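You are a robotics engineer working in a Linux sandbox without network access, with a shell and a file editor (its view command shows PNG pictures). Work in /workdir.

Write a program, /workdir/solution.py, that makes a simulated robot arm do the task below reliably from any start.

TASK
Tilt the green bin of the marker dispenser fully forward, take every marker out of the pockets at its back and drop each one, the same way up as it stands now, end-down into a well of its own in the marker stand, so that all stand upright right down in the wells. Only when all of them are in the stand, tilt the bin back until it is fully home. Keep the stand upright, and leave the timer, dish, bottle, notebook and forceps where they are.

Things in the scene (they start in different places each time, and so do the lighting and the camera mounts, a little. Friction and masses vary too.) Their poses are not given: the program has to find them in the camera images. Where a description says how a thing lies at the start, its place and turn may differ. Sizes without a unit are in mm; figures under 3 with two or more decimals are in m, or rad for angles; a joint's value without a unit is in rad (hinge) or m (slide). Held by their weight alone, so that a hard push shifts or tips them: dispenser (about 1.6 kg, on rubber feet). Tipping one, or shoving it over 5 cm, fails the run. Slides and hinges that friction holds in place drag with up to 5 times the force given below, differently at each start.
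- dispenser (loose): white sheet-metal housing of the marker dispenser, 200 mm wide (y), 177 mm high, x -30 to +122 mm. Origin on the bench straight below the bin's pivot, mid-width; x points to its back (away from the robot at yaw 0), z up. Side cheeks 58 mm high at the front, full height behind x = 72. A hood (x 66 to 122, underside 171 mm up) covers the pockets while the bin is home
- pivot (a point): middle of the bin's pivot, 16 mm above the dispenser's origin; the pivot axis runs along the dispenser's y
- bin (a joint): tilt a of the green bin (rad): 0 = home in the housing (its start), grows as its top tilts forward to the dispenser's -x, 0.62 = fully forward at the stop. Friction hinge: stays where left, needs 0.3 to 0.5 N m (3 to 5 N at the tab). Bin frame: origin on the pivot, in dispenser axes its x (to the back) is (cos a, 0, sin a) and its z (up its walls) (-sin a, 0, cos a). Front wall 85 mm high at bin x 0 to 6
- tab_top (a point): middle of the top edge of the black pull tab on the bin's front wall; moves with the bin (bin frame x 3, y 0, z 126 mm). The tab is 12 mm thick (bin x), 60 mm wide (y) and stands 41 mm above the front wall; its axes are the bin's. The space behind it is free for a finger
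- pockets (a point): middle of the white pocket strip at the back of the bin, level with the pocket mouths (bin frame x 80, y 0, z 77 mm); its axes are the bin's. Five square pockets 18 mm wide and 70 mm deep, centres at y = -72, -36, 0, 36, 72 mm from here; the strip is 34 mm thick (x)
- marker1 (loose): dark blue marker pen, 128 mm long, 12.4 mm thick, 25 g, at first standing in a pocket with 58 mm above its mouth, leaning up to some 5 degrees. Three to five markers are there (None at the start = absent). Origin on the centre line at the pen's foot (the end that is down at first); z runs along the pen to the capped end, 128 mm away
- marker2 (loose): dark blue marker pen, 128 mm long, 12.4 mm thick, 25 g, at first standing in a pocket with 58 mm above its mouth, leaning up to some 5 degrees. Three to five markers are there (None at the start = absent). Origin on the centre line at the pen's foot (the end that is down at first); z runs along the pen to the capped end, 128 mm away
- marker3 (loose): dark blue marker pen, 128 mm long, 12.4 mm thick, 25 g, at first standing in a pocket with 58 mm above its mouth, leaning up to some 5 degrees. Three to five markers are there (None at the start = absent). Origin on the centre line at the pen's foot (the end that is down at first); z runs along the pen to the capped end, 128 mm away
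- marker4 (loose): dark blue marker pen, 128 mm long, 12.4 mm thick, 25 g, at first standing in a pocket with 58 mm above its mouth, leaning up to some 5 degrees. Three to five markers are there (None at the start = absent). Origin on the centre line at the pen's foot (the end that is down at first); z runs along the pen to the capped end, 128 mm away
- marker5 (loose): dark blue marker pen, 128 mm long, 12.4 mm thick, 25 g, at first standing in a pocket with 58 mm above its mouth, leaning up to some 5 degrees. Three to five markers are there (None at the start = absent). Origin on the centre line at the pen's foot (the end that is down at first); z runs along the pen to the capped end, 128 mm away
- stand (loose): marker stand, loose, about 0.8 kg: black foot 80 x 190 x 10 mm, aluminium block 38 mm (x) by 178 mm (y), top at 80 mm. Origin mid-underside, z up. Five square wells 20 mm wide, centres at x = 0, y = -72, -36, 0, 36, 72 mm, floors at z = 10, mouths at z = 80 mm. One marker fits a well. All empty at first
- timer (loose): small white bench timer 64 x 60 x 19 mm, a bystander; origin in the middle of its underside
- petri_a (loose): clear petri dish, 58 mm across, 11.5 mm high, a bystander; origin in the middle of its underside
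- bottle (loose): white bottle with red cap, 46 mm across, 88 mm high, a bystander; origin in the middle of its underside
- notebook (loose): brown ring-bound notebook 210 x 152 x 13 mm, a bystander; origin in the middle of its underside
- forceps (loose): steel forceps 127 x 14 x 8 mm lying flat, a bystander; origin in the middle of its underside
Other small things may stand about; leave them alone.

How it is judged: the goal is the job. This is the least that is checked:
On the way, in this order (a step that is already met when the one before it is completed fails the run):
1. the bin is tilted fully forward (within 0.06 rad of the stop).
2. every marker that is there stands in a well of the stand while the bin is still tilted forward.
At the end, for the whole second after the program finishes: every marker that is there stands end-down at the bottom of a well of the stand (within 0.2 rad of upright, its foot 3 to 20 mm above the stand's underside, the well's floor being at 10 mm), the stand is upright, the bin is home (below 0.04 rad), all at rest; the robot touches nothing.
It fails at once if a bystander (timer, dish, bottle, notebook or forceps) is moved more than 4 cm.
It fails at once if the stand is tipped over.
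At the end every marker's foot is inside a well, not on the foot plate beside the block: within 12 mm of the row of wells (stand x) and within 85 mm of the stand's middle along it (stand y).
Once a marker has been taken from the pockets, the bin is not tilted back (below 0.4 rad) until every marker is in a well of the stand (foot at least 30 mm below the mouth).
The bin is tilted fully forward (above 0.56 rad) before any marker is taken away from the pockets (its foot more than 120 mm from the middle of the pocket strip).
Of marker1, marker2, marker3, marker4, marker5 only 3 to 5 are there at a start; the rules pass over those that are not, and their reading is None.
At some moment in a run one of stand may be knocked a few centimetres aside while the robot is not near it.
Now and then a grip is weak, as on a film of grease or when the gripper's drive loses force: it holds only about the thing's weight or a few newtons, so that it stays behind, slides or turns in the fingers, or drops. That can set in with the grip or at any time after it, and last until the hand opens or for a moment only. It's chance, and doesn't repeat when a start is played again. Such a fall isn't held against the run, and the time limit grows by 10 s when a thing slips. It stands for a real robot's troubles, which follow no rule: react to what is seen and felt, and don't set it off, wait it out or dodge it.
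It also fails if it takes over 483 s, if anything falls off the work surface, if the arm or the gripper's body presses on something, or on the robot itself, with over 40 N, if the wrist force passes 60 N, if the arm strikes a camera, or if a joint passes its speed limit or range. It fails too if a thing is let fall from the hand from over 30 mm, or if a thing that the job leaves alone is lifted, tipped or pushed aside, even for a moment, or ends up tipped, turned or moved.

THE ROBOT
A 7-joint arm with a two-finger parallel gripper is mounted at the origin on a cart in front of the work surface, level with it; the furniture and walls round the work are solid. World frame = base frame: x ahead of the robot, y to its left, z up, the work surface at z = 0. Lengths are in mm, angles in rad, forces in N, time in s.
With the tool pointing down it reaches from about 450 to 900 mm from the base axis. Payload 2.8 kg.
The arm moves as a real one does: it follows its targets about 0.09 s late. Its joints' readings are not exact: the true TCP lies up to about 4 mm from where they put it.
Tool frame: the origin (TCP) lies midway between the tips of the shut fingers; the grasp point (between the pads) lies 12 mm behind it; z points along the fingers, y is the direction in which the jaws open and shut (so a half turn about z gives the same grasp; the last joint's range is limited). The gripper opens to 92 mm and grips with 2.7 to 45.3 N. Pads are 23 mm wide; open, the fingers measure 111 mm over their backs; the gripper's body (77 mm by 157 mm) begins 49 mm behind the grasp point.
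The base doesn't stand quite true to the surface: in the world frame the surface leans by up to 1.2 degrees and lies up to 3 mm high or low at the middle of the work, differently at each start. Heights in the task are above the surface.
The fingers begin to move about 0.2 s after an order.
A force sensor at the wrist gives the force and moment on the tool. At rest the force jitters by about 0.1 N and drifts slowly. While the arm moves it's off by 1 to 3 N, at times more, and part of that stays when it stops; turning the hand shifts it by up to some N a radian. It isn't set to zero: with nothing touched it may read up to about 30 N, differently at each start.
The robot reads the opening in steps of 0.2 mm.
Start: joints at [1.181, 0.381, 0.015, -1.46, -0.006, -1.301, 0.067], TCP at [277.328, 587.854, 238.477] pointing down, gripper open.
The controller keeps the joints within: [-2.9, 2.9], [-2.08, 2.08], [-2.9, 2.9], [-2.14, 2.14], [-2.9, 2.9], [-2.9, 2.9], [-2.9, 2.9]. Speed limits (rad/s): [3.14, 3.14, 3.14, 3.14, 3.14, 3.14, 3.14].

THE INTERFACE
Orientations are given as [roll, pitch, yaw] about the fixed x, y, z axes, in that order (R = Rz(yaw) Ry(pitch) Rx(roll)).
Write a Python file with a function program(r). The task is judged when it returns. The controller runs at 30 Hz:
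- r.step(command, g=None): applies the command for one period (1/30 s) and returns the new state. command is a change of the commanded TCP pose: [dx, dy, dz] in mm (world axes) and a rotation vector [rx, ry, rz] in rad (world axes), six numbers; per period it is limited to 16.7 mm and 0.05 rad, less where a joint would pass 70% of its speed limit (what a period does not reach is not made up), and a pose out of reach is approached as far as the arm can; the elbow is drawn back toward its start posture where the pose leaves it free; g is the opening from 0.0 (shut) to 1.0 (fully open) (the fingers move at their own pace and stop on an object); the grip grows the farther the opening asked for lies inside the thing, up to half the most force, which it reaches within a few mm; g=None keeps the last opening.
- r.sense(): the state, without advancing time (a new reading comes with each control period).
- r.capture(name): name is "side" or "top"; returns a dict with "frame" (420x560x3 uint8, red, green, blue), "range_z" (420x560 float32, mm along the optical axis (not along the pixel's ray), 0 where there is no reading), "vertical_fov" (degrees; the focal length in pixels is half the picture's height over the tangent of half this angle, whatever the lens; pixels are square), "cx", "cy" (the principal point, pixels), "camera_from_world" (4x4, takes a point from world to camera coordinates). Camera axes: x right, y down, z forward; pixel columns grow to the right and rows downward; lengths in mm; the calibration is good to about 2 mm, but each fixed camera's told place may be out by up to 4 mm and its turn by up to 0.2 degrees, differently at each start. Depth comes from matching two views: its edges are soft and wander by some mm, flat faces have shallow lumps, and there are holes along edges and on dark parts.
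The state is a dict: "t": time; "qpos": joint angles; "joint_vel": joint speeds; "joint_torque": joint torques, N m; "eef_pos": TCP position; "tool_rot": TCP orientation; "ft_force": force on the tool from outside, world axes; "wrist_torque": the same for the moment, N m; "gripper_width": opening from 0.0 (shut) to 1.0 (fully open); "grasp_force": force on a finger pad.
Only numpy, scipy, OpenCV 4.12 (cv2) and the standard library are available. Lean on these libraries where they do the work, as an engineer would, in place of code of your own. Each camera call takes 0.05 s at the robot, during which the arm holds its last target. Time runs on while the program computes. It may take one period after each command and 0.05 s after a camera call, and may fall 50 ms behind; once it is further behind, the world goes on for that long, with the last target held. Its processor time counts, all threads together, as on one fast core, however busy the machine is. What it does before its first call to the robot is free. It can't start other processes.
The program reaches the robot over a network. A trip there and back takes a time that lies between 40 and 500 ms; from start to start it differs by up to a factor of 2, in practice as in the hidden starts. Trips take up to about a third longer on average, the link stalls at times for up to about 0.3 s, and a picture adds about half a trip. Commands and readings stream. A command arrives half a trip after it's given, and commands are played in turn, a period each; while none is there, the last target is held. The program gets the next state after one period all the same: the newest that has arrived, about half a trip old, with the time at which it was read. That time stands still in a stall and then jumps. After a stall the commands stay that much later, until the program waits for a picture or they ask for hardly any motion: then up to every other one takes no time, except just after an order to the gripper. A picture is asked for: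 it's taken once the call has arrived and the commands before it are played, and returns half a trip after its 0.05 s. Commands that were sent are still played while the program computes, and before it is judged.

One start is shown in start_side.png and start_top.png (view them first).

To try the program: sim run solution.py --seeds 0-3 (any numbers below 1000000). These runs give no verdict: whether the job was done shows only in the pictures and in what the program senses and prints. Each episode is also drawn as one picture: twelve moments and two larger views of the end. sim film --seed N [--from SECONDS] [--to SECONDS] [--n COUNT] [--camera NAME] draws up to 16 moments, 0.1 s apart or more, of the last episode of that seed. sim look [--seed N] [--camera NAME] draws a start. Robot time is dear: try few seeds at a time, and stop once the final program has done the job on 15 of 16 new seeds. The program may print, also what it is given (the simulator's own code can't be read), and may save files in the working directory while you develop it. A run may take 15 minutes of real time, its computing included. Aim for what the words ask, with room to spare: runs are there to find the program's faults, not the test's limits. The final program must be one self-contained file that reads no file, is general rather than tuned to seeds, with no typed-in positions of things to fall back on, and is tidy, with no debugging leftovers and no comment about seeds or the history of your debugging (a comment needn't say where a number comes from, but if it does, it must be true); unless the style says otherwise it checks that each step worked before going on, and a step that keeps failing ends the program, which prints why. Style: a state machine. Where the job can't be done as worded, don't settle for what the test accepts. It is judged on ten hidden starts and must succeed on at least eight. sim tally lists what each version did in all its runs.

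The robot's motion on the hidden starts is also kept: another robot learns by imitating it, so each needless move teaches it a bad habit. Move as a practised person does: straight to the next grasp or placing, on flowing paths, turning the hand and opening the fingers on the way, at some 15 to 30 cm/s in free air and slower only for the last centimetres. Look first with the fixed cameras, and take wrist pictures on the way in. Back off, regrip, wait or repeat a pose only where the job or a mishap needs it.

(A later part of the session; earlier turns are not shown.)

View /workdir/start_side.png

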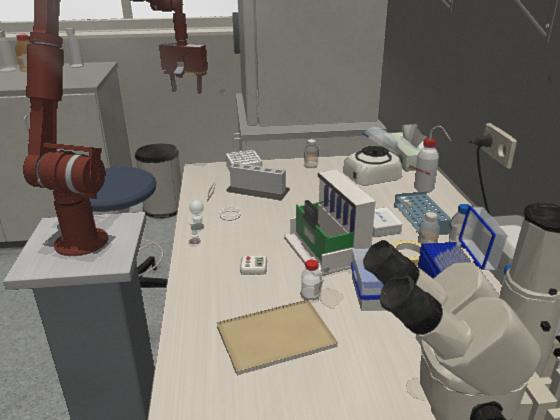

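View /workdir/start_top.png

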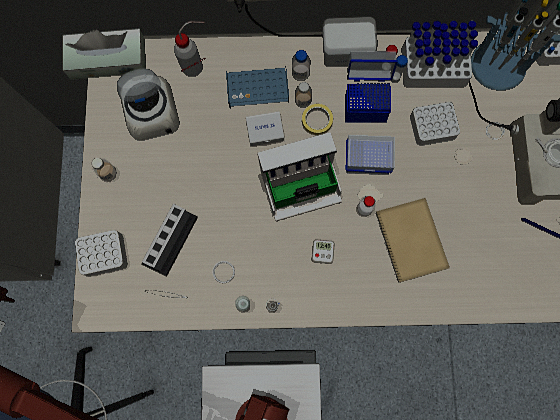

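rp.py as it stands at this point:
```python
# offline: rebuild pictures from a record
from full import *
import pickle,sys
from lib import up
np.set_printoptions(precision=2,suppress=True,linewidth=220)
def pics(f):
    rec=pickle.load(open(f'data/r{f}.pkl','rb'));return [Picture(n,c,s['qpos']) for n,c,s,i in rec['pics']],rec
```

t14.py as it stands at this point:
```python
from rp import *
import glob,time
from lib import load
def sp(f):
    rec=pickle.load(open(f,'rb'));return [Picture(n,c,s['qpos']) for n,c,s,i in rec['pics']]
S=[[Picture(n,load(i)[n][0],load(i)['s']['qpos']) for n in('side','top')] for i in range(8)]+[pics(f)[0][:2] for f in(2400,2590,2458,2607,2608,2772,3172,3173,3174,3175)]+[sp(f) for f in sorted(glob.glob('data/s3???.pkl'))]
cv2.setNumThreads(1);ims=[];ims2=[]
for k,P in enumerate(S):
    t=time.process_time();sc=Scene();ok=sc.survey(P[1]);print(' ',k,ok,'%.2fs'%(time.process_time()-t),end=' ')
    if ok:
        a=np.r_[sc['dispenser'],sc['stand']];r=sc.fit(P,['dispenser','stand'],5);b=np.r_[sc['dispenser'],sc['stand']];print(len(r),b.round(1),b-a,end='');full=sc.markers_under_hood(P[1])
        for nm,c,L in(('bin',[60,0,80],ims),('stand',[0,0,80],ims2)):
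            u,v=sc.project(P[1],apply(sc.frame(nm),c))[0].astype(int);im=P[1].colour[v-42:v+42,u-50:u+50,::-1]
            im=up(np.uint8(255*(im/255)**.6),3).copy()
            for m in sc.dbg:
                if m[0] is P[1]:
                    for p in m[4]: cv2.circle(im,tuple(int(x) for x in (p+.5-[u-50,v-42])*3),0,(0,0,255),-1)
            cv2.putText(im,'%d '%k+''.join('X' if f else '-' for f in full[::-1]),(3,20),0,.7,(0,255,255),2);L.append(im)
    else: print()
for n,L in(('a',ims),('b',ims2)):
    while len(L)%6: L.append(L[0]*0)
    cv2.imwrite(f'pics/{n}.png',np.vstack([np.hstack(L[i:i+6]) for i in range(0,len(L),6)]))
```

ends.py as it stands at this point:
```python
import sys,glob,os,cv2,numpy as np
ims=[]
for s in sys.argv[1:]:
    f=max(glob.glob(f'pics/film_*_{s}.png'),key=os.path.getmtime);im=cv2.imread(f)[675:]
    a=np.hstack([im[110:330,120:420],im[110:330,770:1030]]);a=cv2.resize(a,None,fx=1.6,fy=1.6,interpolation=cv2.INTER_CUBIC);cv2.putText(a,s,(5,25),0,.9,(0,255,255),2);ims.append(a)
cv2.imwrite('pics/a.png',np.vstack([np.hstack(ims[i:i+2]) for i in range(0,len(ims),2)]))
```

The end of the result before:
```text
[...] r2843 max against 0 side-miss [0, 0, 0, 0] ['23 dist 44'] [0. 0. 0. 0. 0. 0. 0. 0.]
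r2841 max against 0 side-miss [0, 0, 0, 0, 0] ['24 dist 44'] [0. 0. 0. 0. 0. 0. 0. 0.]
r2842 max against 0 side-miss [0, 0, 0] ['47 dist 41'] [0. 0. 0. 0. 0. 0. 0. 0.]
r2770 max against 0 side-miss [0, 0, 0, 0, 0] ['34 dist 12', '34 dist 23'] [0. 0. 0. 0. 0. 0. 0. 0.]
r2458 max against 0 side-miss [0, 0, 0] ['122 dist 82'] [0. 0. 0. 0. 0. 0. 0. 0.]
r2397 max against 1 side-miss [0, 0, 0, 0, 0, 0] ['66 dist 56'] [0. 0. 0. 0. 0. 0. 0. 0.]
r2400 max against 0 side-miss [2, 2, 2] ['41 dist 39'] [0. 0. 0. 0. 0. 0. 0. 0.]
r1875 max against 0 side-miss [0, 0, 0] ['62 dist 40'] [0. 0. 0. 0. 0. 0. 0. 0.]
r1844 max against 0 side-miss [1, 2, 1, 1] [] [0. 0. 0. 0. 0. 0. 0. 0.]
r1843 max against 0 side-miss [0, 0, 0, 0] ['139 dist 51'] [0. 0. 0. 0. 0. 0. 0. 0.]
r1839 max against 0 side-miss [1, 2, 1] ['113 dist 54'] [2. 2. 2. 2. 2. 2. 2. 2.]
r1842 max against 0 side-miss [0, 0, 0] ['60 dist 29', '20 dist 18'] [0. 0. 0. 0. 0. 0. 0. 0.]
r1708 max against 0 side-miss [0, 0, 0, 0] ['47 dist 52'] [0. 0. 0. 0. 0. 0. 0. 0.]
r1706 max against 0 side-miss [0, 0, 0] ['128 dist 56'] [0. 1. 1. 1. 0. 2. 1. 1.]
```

```bash
cd /workdir && cat > t37.py <<'E'
from rp import *
import io,contextlib,glob,os,copy
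np.set_printoptions(precision=0);seen=set();n=bad=0;C=[]
for f in sorted(glob.glob('data/r*.pkl'),key=os.path.getmtime)[::-1][:40]+sorted(glob.glob('data/s3???.pkl')):
    rec=pickle.load(open(f,'rb'))
    if len(rec['pics'])<2 or rec['pics'][1][0]!='top': continue
    key=rec['pics'][1][1]['camera_from_world'][0][3].round(3)
    if key in seen: continue
    seen.add(key)
    class R:
        def sense(s): return dict(rec['pics'][0][2])
        def capture(s,n): return rec['pics'][n=='top'][1]
    j=Job(R())
    with contextlib.redirect_stdout(io.StringIO()): j.survey()
    sc=j.scene;sc['bin'][0]=.62;s0=sc['stand'].copy();P0=list(j.pocket_order);q0=np.array(j.arm.state['qpos'])
    for k in range(7):
        sc['stand'][:]=s0+(k>0)*65*np.array([np.cos(k*1.047),np.sin(k*1.047),0])
        c=apply(np.linalg.inv(sc.frame('dispenser'))@sc.frame('stand'),grid([-40,40],np.linspace(-95,95,9),[0]))
        if (abs(c[:,:2]-[46,0])<[76,100]).all(1).any(): continue
        for m in range(5):
            j.pockets=P0[m+1:];j.filled=j.well_order[:m];tool,mk=j.pocket_grasp(P0[m]);sc.hold=np.linalg.inv(tool)@mk;j.arm.target=tool
            q=joints_for(tool,q0)
            if q is None: print(f,'pocket out of reach',tool[:3,3]);continue
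            j.arm.state['qpos']=q;n+=1
            try: j.choose_azimuth();C.append(j.clearance(j.over_well(j.azimuth,10),np.r_[j.clutter,j.other_markers()]))
            except GiveUp: bad+=1;print(f,k,m,j.well_order,apply(sc.frame('stand'),[0,SLOTS[j.next_well()],0]))
print(n,bad,np.percentile(np.minimum(C,99),[0,1,5,25,50]))
E
python3 t37.py
```

```text
1550 0 [ 5. 13. 17. 17. 19.]
```

```bash
cd /workdir && awk 'length>100' solution.py; python3 t14.py | grep -c ' True '; sim run solution.py --seeds 511,600-602 | grep -v -e drawn -e printed; sim tally | tail -1
```

```text
42
seed 511: ran (68.55 s, 1.81 s of it while the program computed)
  peaks (forces smoothed over 0.04 s; joint_speed as a share of its limit): {'wrist_N': 28.59, 'joint_speed': 0.38}
    At 25.1 s the grip was weak.
    Done: every marker is in the stand and the bin is home.
seed 600: ran (52.82 s, 1.61 s of it while the program computed)
  peaks (forces smoothed over 0.04 s; joint_speed as a share of its limit): {'wrist_N': 35.95, 'joint_speed': 0.38}
    Done: every marker is in the stand and the bin is home.
seed 601: ran (54.27 s, 1.68 s of it while the program computed)
  peaks (forces smoothed over 0.04 s; joint_speed as a share of its limit): {'wrist_N': 32.68, 'joint_speed': 0.34}
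    Done: every marker is in the stand and the bin is home.
seed 602: ran (79.98 s, 1.97 s of it while the program computed)
  peaks (forces smoothed over 0.04 s; joint_speed as a share of its limit): {'wrist_N': 36.09, 'joint_speed': 0.33}
    Done: every marker is in the stand and the bin is home.
4 run
version 29, solution.py as it stands: 4 runs, on seeds 511,600-602; peak wrist force 36 N, highest fall 1 mm, largest shift of a thing to be left alone 9 mm
```

```bash
cd /workdir && sim run solution.py --seeds 603-607 | grep -v -e drawn -e printed; sim tally | tail -1; python3 ends.py 600 601 602 603 604 605 606 607
```

View /workdir/pics/a.png

```text
seed 603: ran (58.88 s, 1.63 s of it while the program computed)
  peaks (forces smoothed over 0.04 s; joint_speed as a share of its limit): {'wrist_N': 37.32, 'joint_speed': 0.33}
    At 37.1 s the grip was weak.
    At 38.6 s the grip was weak.
    Done: every marker is in the stand and the bin is home.
seed 604: ran (67.33 s, 1.64 s of it while the program computed)
  peaks (forces smoothed over 0.04 s; joint_speed as a share of its limit): {'wrist_N': 33.22, 'joint_speed': 0.2}
    Done: every marker is in the stand and the bin is home.
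seed 605: ran (57.73 s, 1.54 s of it while the program computed)
  peaks (forces smoothed over 0.04 s; joint_speed as a share of its limit): {'wrist_N': 40.87, 'joint_speed': 0.37}
    Done: every marker is in the stand and the bin is home.
seed 606: ran (60.22 s, 1.95 s of it while the program computed)
  peaks (forces smoothed over 0.04 s; joint_speed as a share of its limit): {'wrist_N': 40.83, 'joint_speed': 0.5}
    At 41.3 s the stand or the marker has shifted.
    Done: every marker is in the stand and the bin is home.
seed 607: ran (72.65 s, 1.82 s of it while the program computed)
  peaks (forces smoothed over 0.04 s; joint_speed as a share of its limit): {'wrist_N': 33.6, 'joint_speed': 0.26}
    At 16.6 s the grip was weak.
    Done: every marker is in the stand and the bin is home.
5 run
version 29, solution.py as it stands: 9 runs, on seeds 511,600-607; peak wrist force 41 N, highest fall 1 mm, largest shift of a thing to be left alone 9 mm
```

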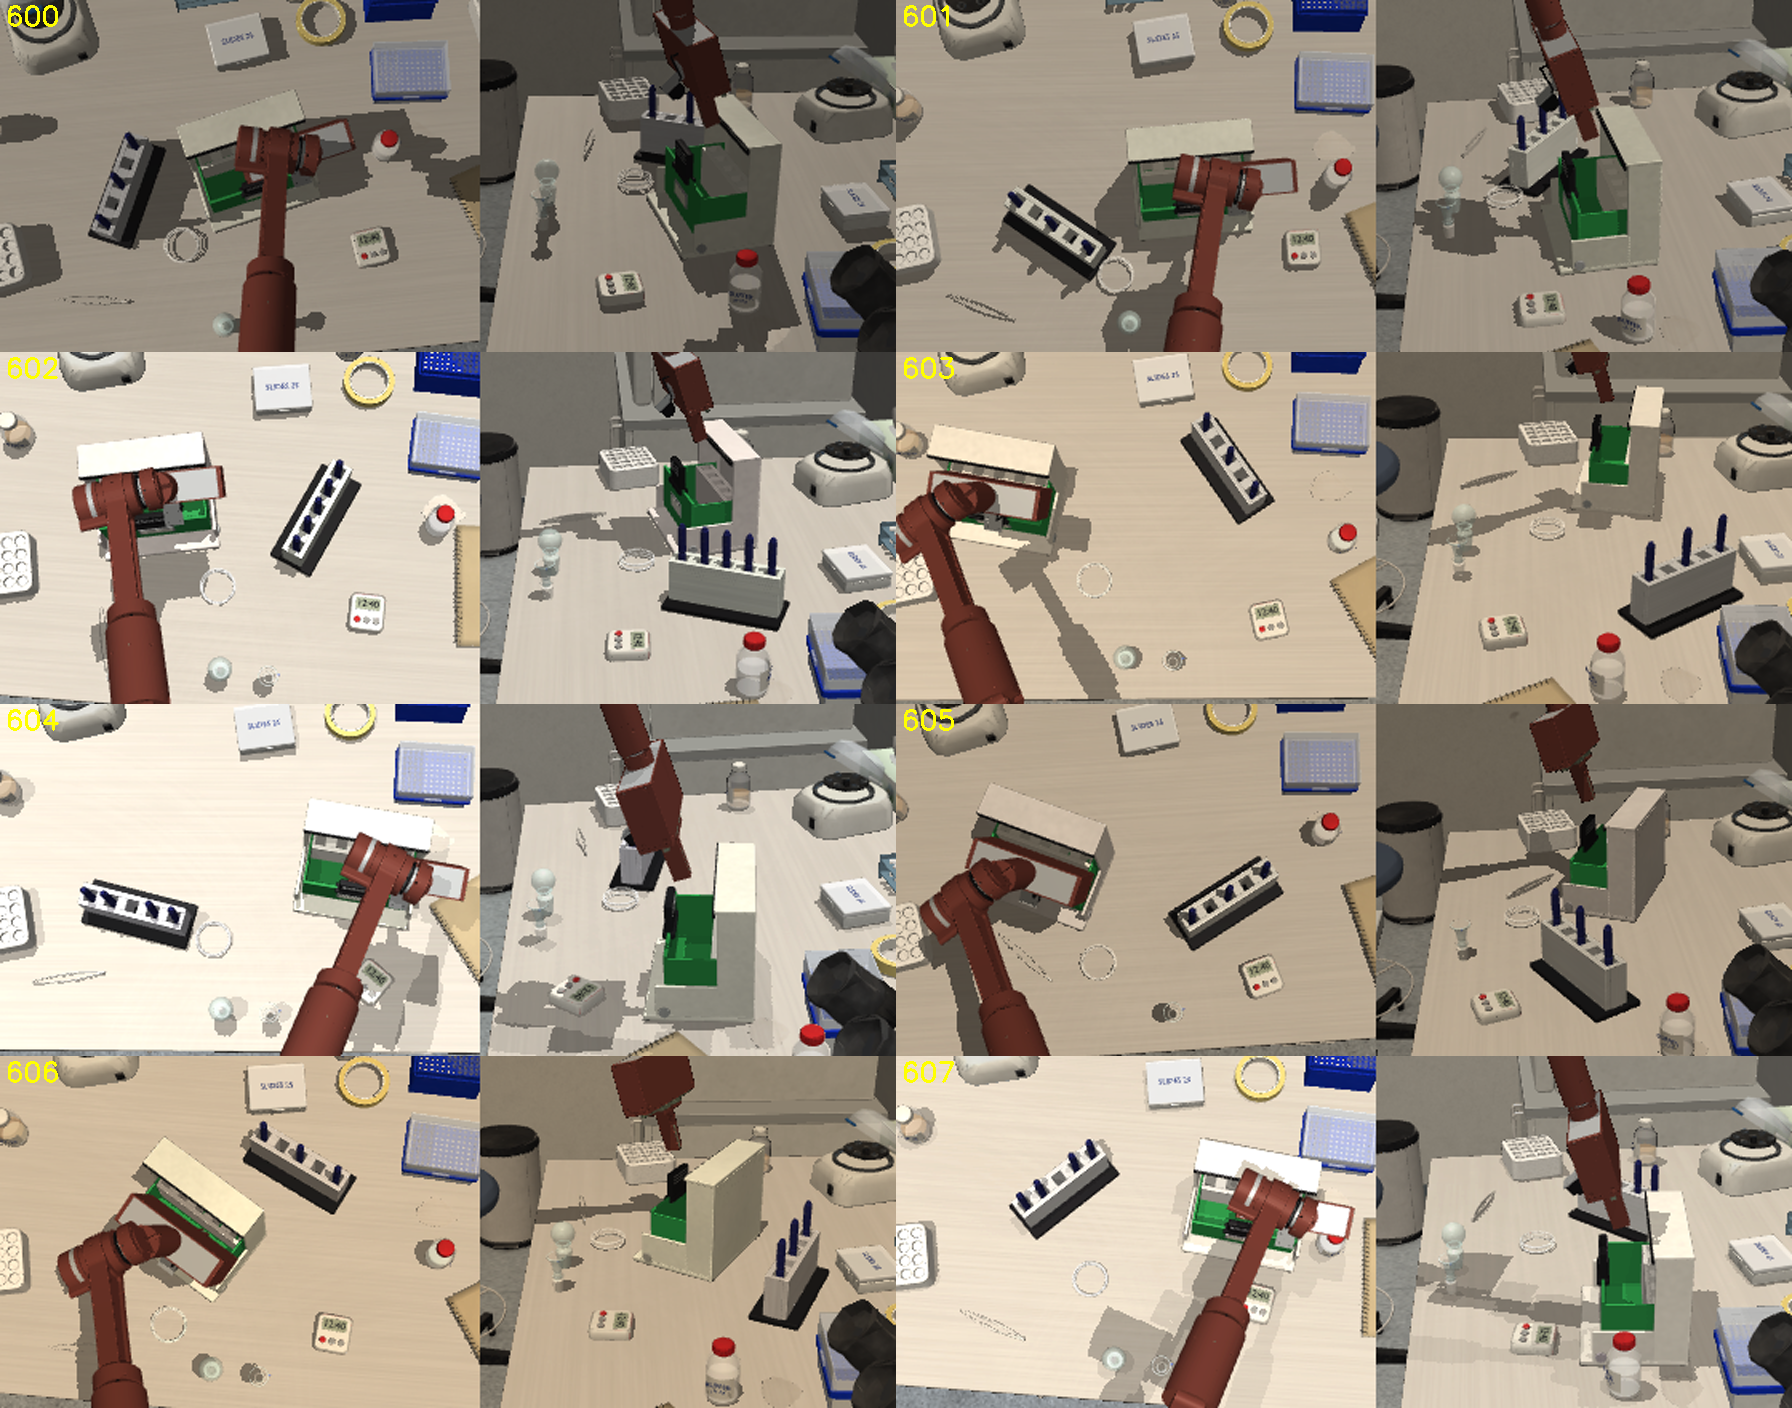

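```bash
cd /workdir && sim film --seed 601 --n 16 --camera top; python3 - <<'E'
import glob,os,cv2,numpy as np
im=cv2.imread(max(glob.glob(f'pics/part_*_601.png'),key=os.path.getmtime))
T=[im[225*(i//4):225*(i//4+1),300*(i%4):300*(i%4+1)] for i in range(16)]
T=[np.vstack([cv2.resize(t[:12,:74],(222,30)),cv2.resize(t[90:164,75:149],None,fx=3,fy=3,interpolation=cv2.INTER_CUBIC)]) for t in T]
cv2.imwrite('pics/b.png',np.vstack([np.hstack(T[:8]),np.hstack(T[8:])]))
E
sim run solution.py --seeds 608-611 | grep -v -e drawn -e printed; sim tally | tail -1
```

View /workdir/pics/b.png

```text
picture: /workdir/pics/part_11_601.png
seed 608: ran (75.98 s, 1.57 s of it while the program computed)
  peaks (forces smoothed over 0.04 s; joint_speed as a share of its limit): {'wrist_N': 38.03, 'joint_speed': 0.27}
    Done: every marker is in the stand and the bin is home.
seed 609: ran (84.74 s, 1.86 s of it while the program computed)
  peaks (forces smoothed over 0.04 s; joint_speed as a share of its limit): {'wrist_N': 38.6, 'joint_speed': 0.27}
    Done: every marker is in the stand and the bin is home.
seed 610: ran (57.13 s, 1.69 s of it while the program computed)
  peaks (forces smoothed over 0.04 s; joint_speed as a share of its limit): {'wrist_N': 38.74, 'joint_speed': 0.38}
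    Done: every marker is in the stand and the bin is home.
seed 611: ran (76.03 s, 2.05 s of it while the program computed)
  peaks (forces smoothed over 0.04 s; joint_speed as a share of its limit): {'wrist_N': 33.44, 'joint_speed': 0.38}
    Done: every marker is in the stand and the bin is home.
4 run
version 29, solution.py as it stands: 13 runs, on seeds 511,600-611; peak wrist force 41 N, highest fall 1 mm, largest shift of a thing to be left alone 176 mm
```

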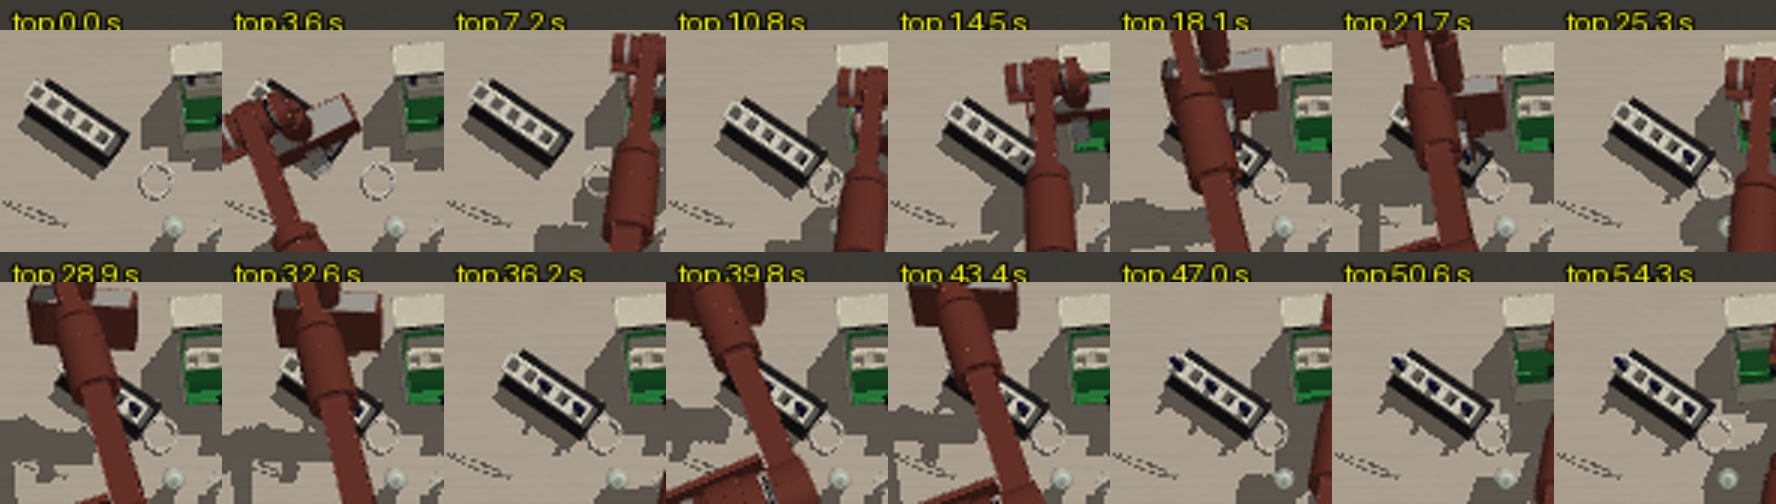

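```bash
cd /workdir && sim tally | tail -1; python3 - <<'E'
import glob,os,cv2,numpy as np,subprocess,re
R=[]
for s in(608,609,610,611):
    o=subprocess.run(f'sim film --seed {s} --n 2 --camera top',shell=True,capture_output=True,text=True).stdout
    im=cv2.imread(re.search(r'/\S+png',o).group());print(s,im.shape)
    R.append(cv2.resize(im,(1500,int(1500*im.shape[0]/im.shape[1])),interpolation=cv2.INTER_CUBIC))
cv2.imwrite('pics/a.png',np.vstack(R))
E
```

```text
version 29, solution.py as it stands: 13 runs, on seeds 511,600-611; peak wrist force 41 N, highest fall 1 mm, largest shift of a thing to be left alone 176 mm
608 (450, 1200, 3)
609 (450, 1200, 3)
610 (450, 1200, 3)
611 (450, 1200, 3)
```

View /workdir/pics/a.png

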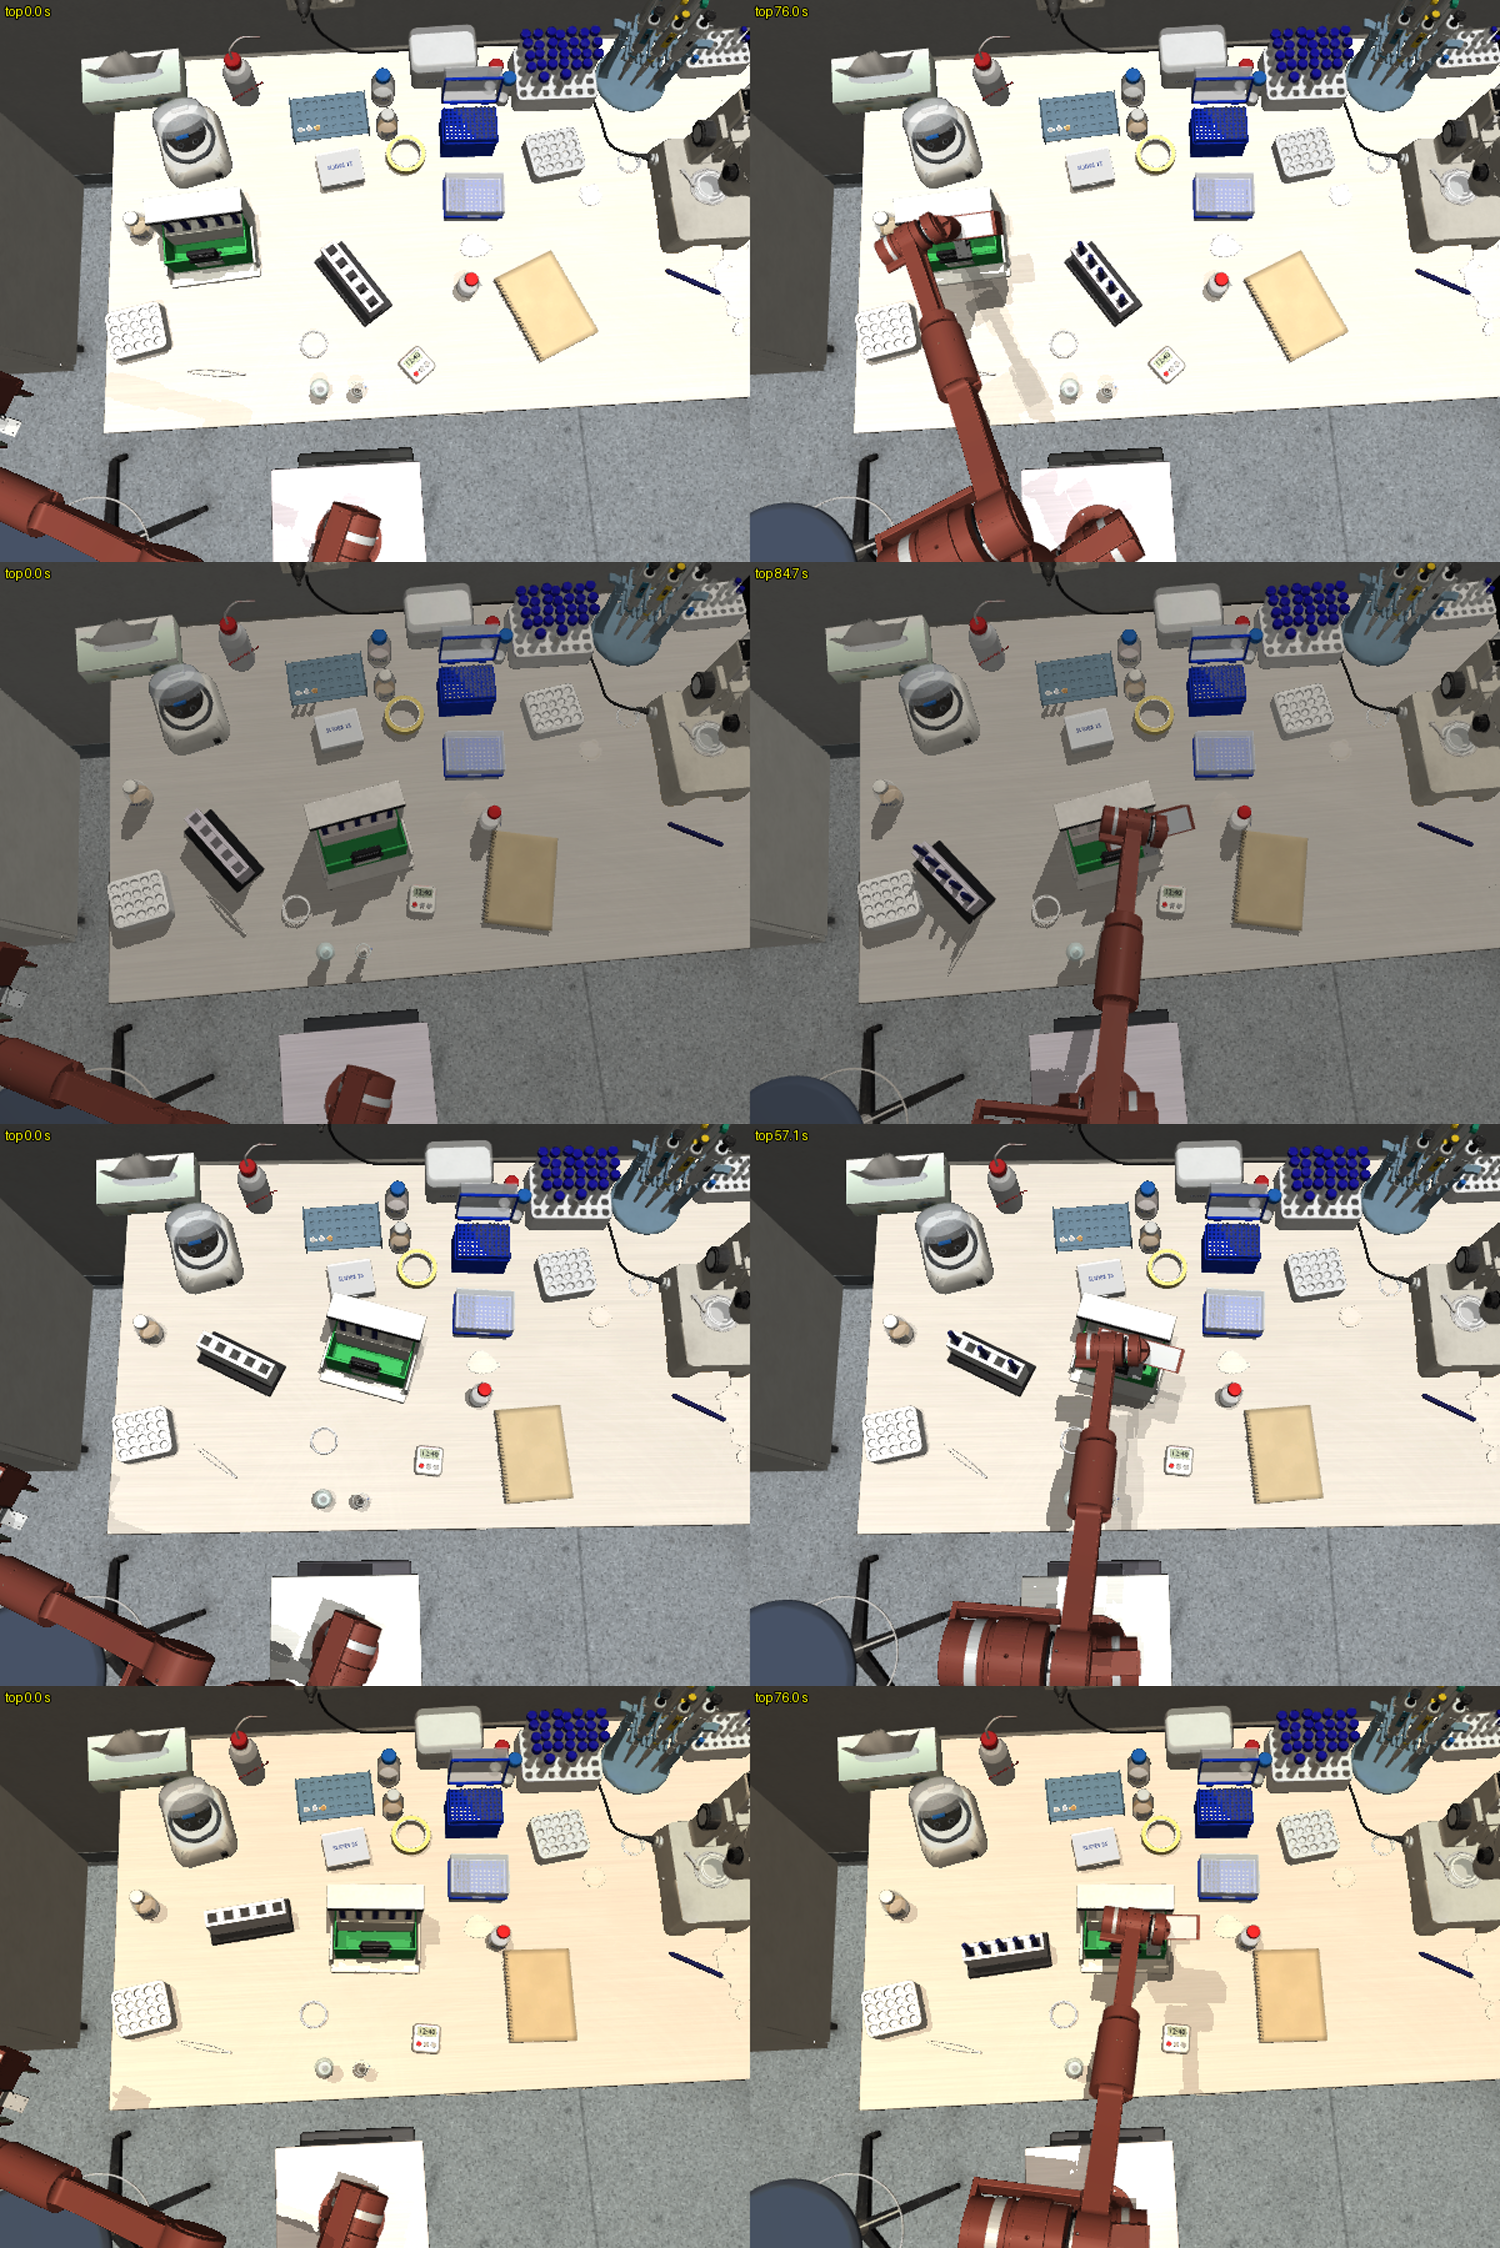

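```bash
cd /workdir && sim film --seed 609 --n 16 --camera top; python3 - <<'E'
import glob,os,cv2,numpy as np
im=cv2.imread(max(glob.glob(f'pics/part_*_609.png'),key=os.path.getmtime))
T=[im[225*(i//4):225*(i//4+1),300*(i%4):300*(i%4+1)] for i in range(16)]
T=[np.vstack([cv2.resize(t[:12,:74],(222,30)),cv2.resize(cv2.convertScaleAbs(t[85:180,55:129],alpha=1.4),None,fx=3,fy=3,interpolation=cv2.INTER_CUBIC)]) for t in T]
cv2.imwrite('pics/b.png',np.vstack([np.hstack(T[:8]),np.hstack(T[8:])]))
E
sim run solution.py --seeds 612-615 | grep -v -e drawn -e printed; sim tally | tail -1; python3 ends.py 608 609 610 611 612 613 614 615
```

View /workdir/pics/b.png

View /workdir/pics/a.png

```text
picture: /workdir/pics/part_16_609.png
seed 612: ran (61.62 s, 1.32 s of it while the program computed)
  peaks (forces smoothed over 0.04 s; joint_speed as a share of its limit): {'wrist_N': 38.04, 'joint_speed': 0.34}
    At 16.0 s the grip was weak.
    Done: every marker is in the stand and the bin is home.
seed 613: ran (65.56 s, 1.7 s of it while the program computed)
  peaks (forces smoothed over 0.04 s; joint_speed as a share of its limit): {'wrist_N': 40.74, 'joint_speed': 0.34}
    At 17.7 s the stand or the marker has shifted.
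    Done: every marker is in the stand and the bin is home.
seed 614: ran (53.08 s, 1.74 s of it while the program computed)
  peaks (forces smoothed over 0.04 s; joint_speed as a share of its limit): {'wrist_N': 33.9, 'joint_speed': 0.36}
    Done: every marker is in the stand and the bin is home.
seed 615: ran (67.48 s, 2.0 s of it while the program computed)
  peaks (forces smoothed over 0.04 s; joint_speed as a share of its limit): {'wrist_N': 37.1, 'joint_speed': 0.33}
    At 27.4 s the stand or the marker has shifted.
    At 36.4 s the grip was weak.
    Done: every marker is in the stand and the bin is home.
4 run
version 29, solution.py as it stands: 17 runs, on seeds 511,600-615; peak wrist force 41 N, highest fall 2 mm, largest shift of a thing to be left alone 176 mm
```

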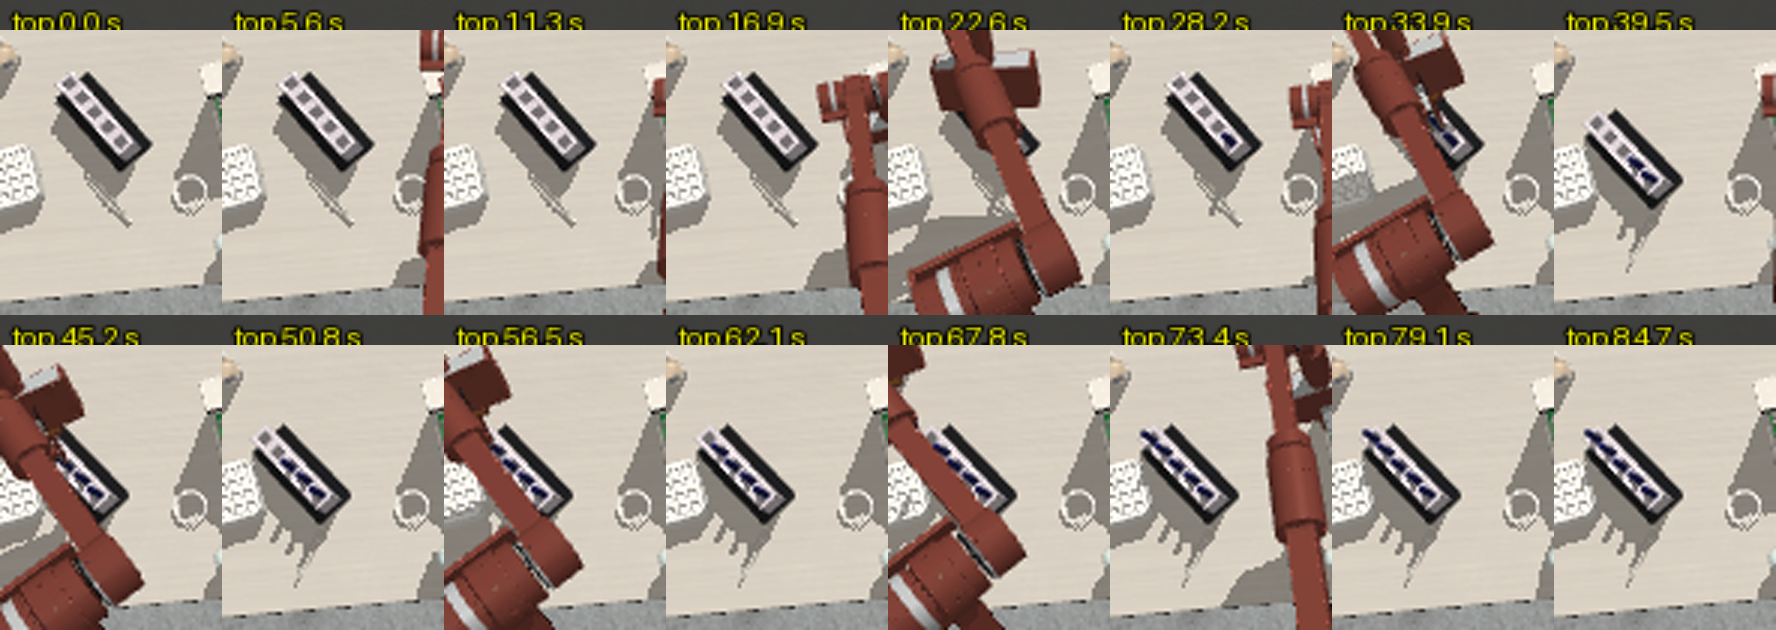

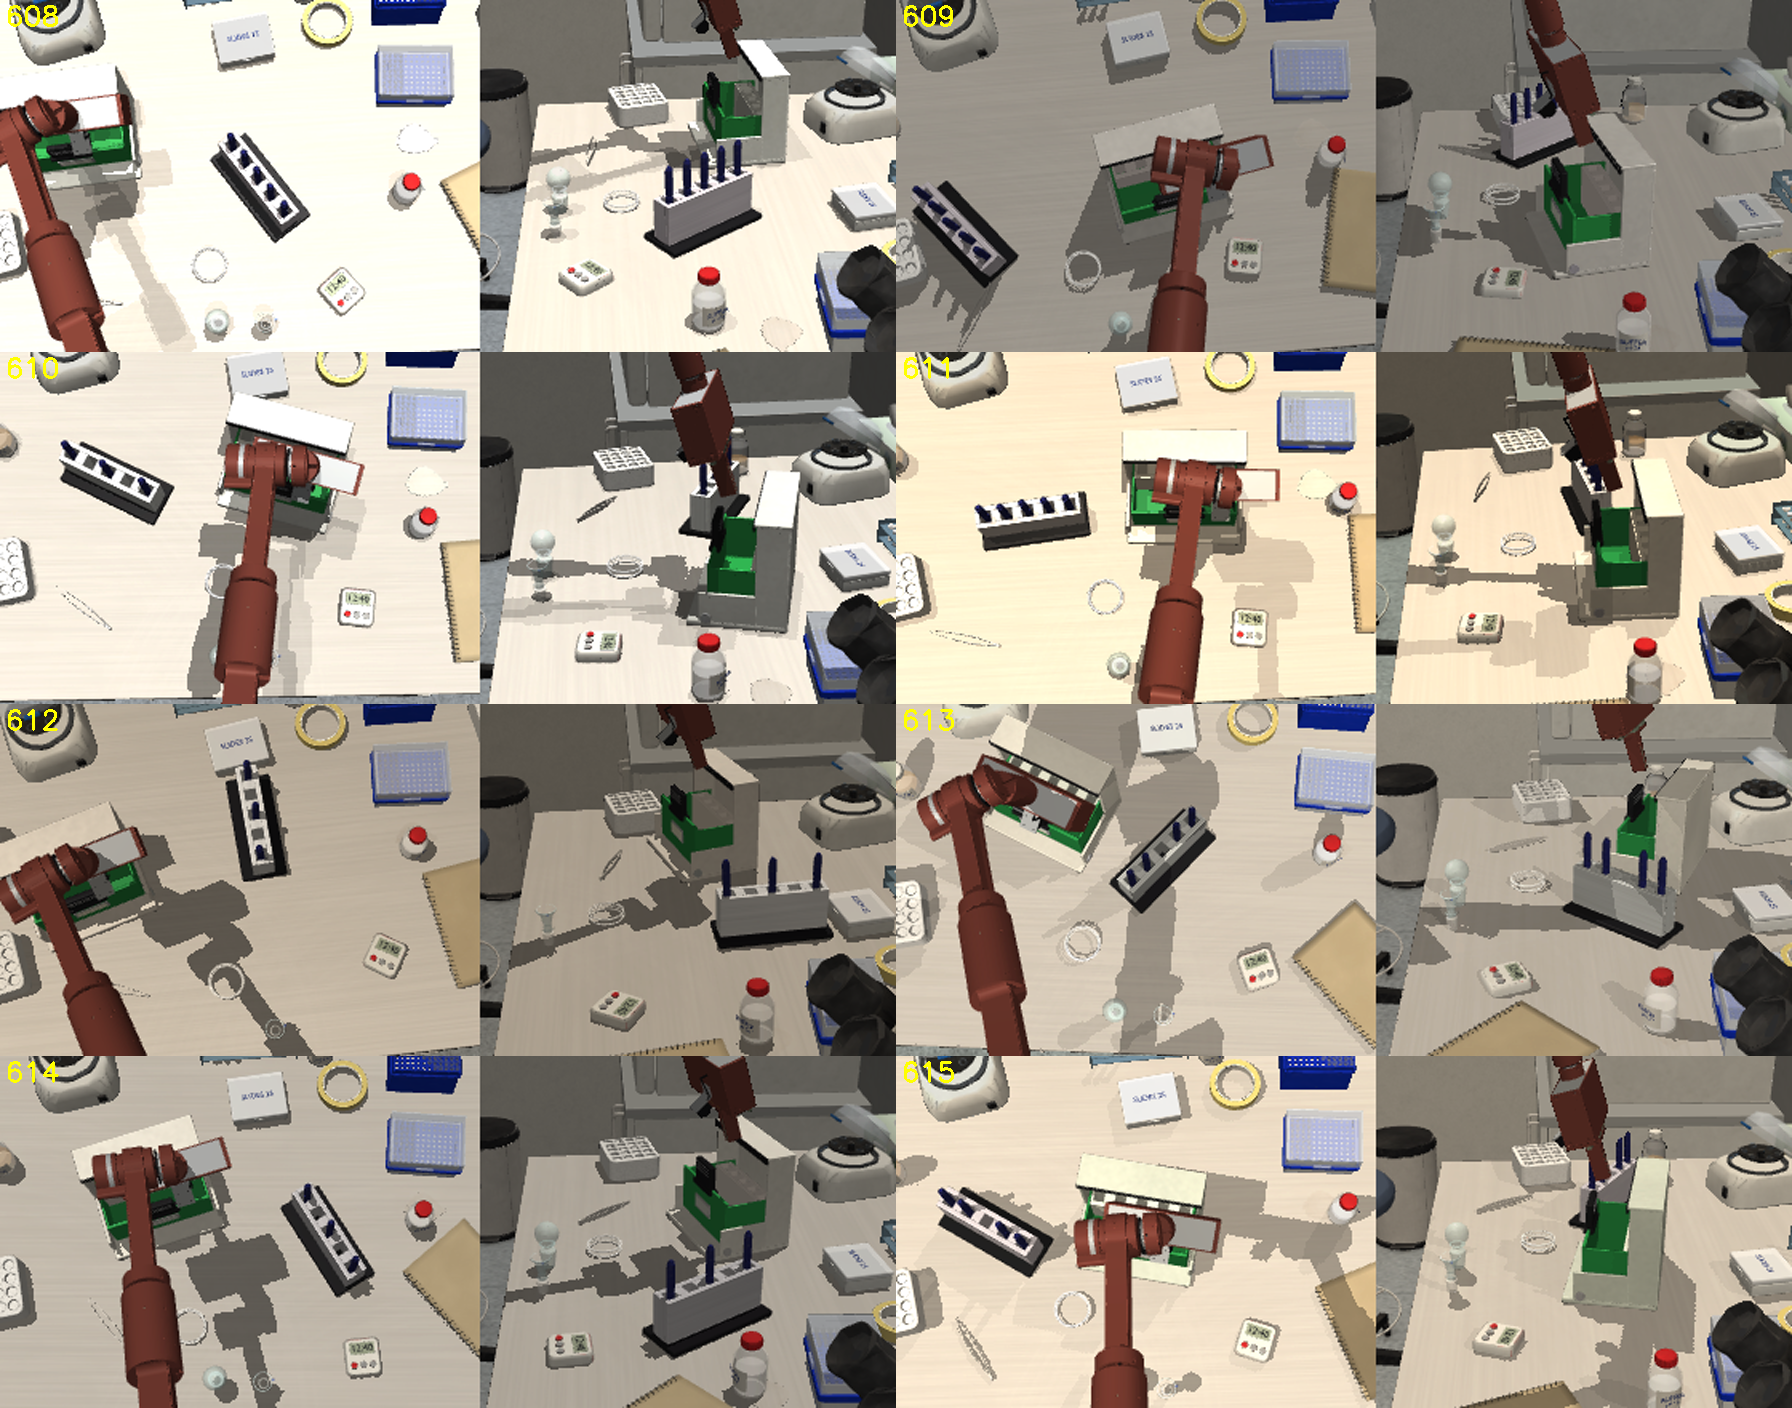

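```bash
cd /workdir && sim film --seed 609 --from 35 --to 39.5 --n 16 --camera top; python3 - <<'E'
import glob,os,cv2,numpy as np,subprocess,re
im=cv2.imread(max(glob.glob(f'pics/part_*_609.png'),key=os.path.getmtime))
T=[im[225*(i//4):225*(i//4+1),300*(i%4):300*(i%4+1)] for i in range(16)]
T=[np.vstack([cv2.resize(t[:12,:74],(220,30)),cv2.resize(cv2.convertScaleAbs(t[75:185,55:165],alpha=1.4),None,fx=2,fy=2,interpolation=cv2.INTER_CUBIC)]) for t in T]
cv2.imwrite('pics/b.png',np.vstack([np.hstack(T[:8]),np.hstack(T[8:])]))
R=[]
for s in(612,613,614,615):
    o=subprocess.run(f'sim film --seed {s} --n 2 --camera top',shell=True,capture_output=True,text=True).stdout
    im=cv2.imread(re.search(r'/\S+png',o).group());a,b=im[:,:600],im[:,600:]
    R.append(np.hstack([x[60:360,60:520] for x in(a,b,cv2.convertScaleAbs(cv2.absdiff(a,b),alpha=3))]))
cv2.imwrite('pics/a.png',np.vstack(R))
E
grep -n -i -e dbg -e seed -e 'open(' -e pickle solution.py; grep -n 'print(' solution.py; grep -n '^import\|^from' solution.py; awk 'length>100' solution.py; python3 - <<'E'
import ast,re
s=open('/workdir/solution.py').read();t=ast.parse(s);names=set()
for n in ast.walk(t):
    if isinstance(n,(ast.FunctionDef,ast.ClassDef)): names.add(n.name)
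    if isinstance(n,ast.Name) and isinstance(n.ctx,ast.Store): names.add(n.id)
    if isinstance(n,ast.Attribute) and isinstance(n.ctx,ast.Store): names.add(n.attr)
print('unused',[n for n in names if len(re.findall(r'\b'+n+r'\b',s))<2])
E
sim tally | tail -12
```

View /workdir/pics/b.png

View /workdir/pics/a.png

```text
picture: /workdir/pics/part_17_609.png
831:            print("Done: every marker is in the stand and the bin is home.")
833:            print(f"Stopped: {reason}.")
843:        print(f"At {self.arm.state['t']:.1f} s {reason}.")
1198:            print("The held marker doesn't show; it is taken to sit as it was gripped.")
1283:            print("A marker has fallen where the hand can't take it.")
9:import itertools
11:import cv2
12:import numpy as np
13:from scipy import ndimage
14:from scipy.spatial.distance import cdist
15:from scipy.spatial.transform import Rotation, Slerp
unused ['__getitem__']
version 18, cap2.py: 24 runs, on seeds 100-123; peak wrist force 0 N, highest fall 0 mm, largest shift of a thing to be left alone 0 mm
version 19, solution.py: 4 runs, on seeds 200-203; peak wrist force 46 N, highest fall 1 mm, largest shift of a thing to be left alone 54 mm
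version 20, dev.py: 1 runs, on seeds 202; peak wrist force 34 N, highest fall 2 mm, largest shift of a thing to be left alone 54 mm
version 21, solution.py: 4 runs, on seeds 300-303; peak wrist force 39 N, highest fall 2 mm, largest shift of a thing to be left alone 0 mm
version 22, dev.py: 1 runs, on seeds 300; peak wrist force 40 N, highest fall 0 mm, largest shift of a thing to be left alone 0 mm
version 23, dev.py: 2 runs, on seeds 300,408; peak wrist force 54 N, highest fall 7 mm, largest shift of a thing to be left alone 22 mm
version 24, solution.py: 12 runs, on seeds 400-411; peak wrist force 45 N, highest fall 2 mm, largest shift of a thing to be left alone 0 mm
version 25, devk.py: 1 runs, on seeds 408; peak wrist force 34 N, highest fall 1 mm, largest shift of a thing to be left alone 14 mm
version 26, solution.py: 12 runs, on seeds 500-511; peak wrist force 42 N, highest fall 2 mm, largest shift of a thing to be left alone 6 mm
version 27, dev.py: 1 runs, on seeds 511; peak wrist force 27 N, highest fall 2 mm, largest shift of a thing to be left alone 0 mm
version 28, devk.py: 1 runs, on seeds 511; peak wrist force 29 N, highest fall 1 mm, largest shift of a thing to be left alone 0 mm
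version 29, solution.py as it stands: 17 runs, on seeds 511,600-615; peak wrist force 41 N, highest fall 2 mm, largest shift of a thing to be left alone 176 mm
```

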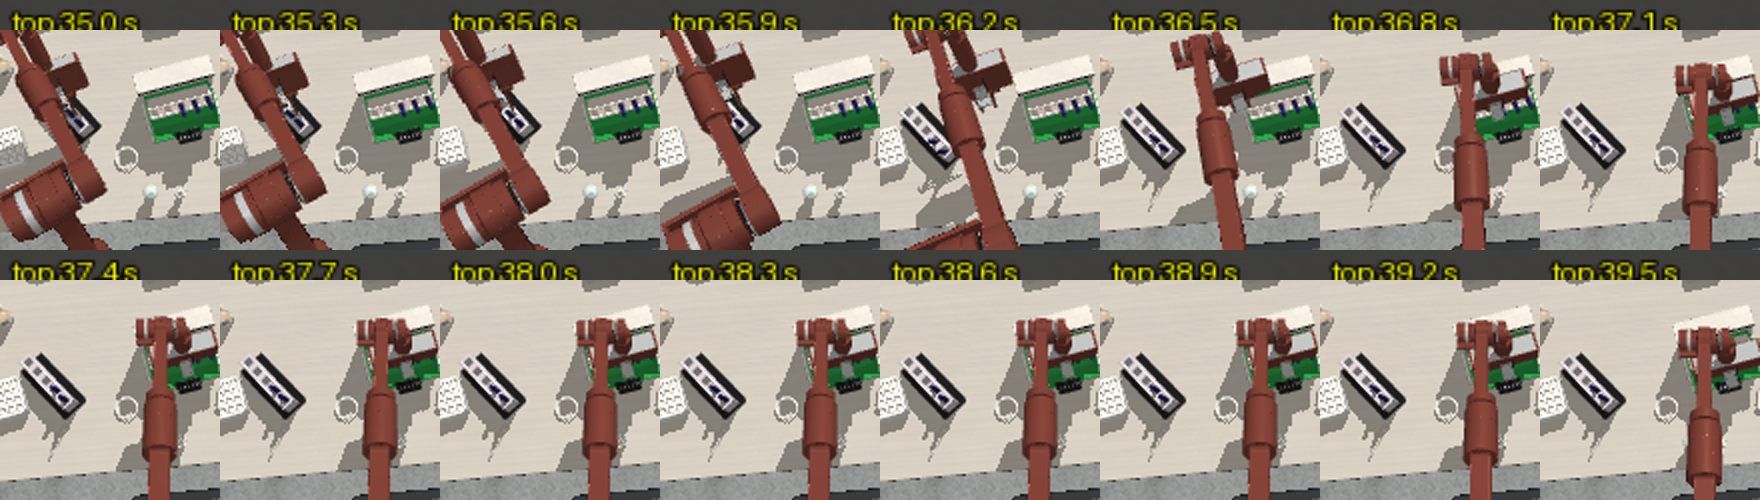

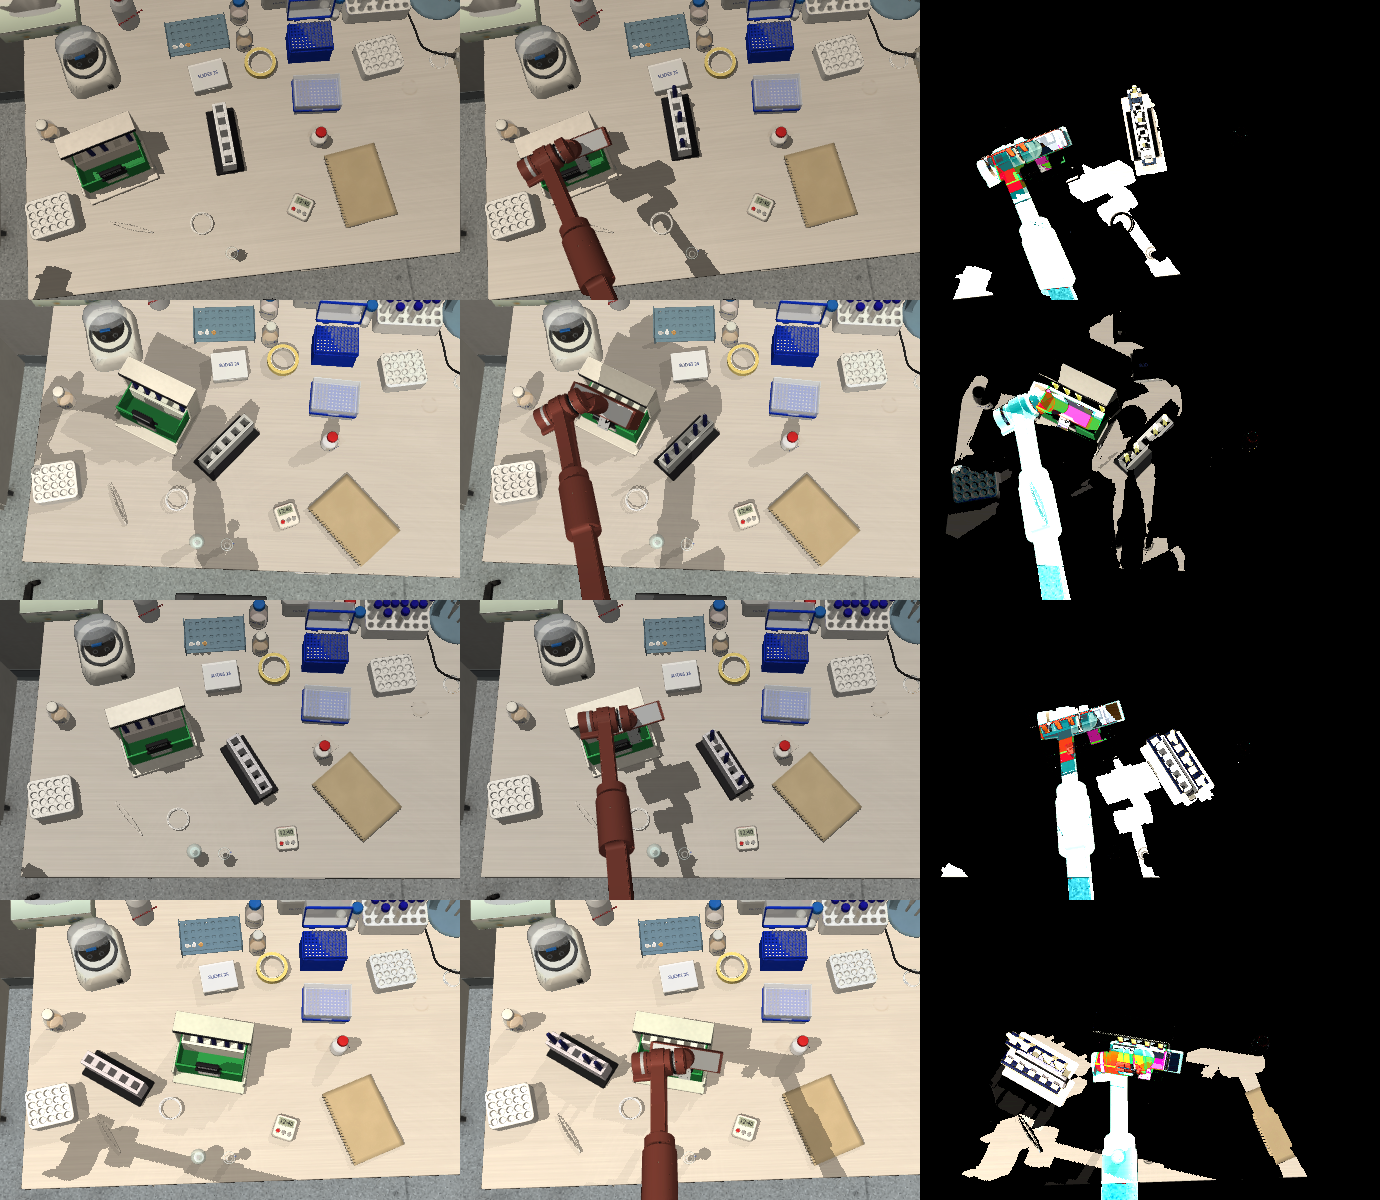

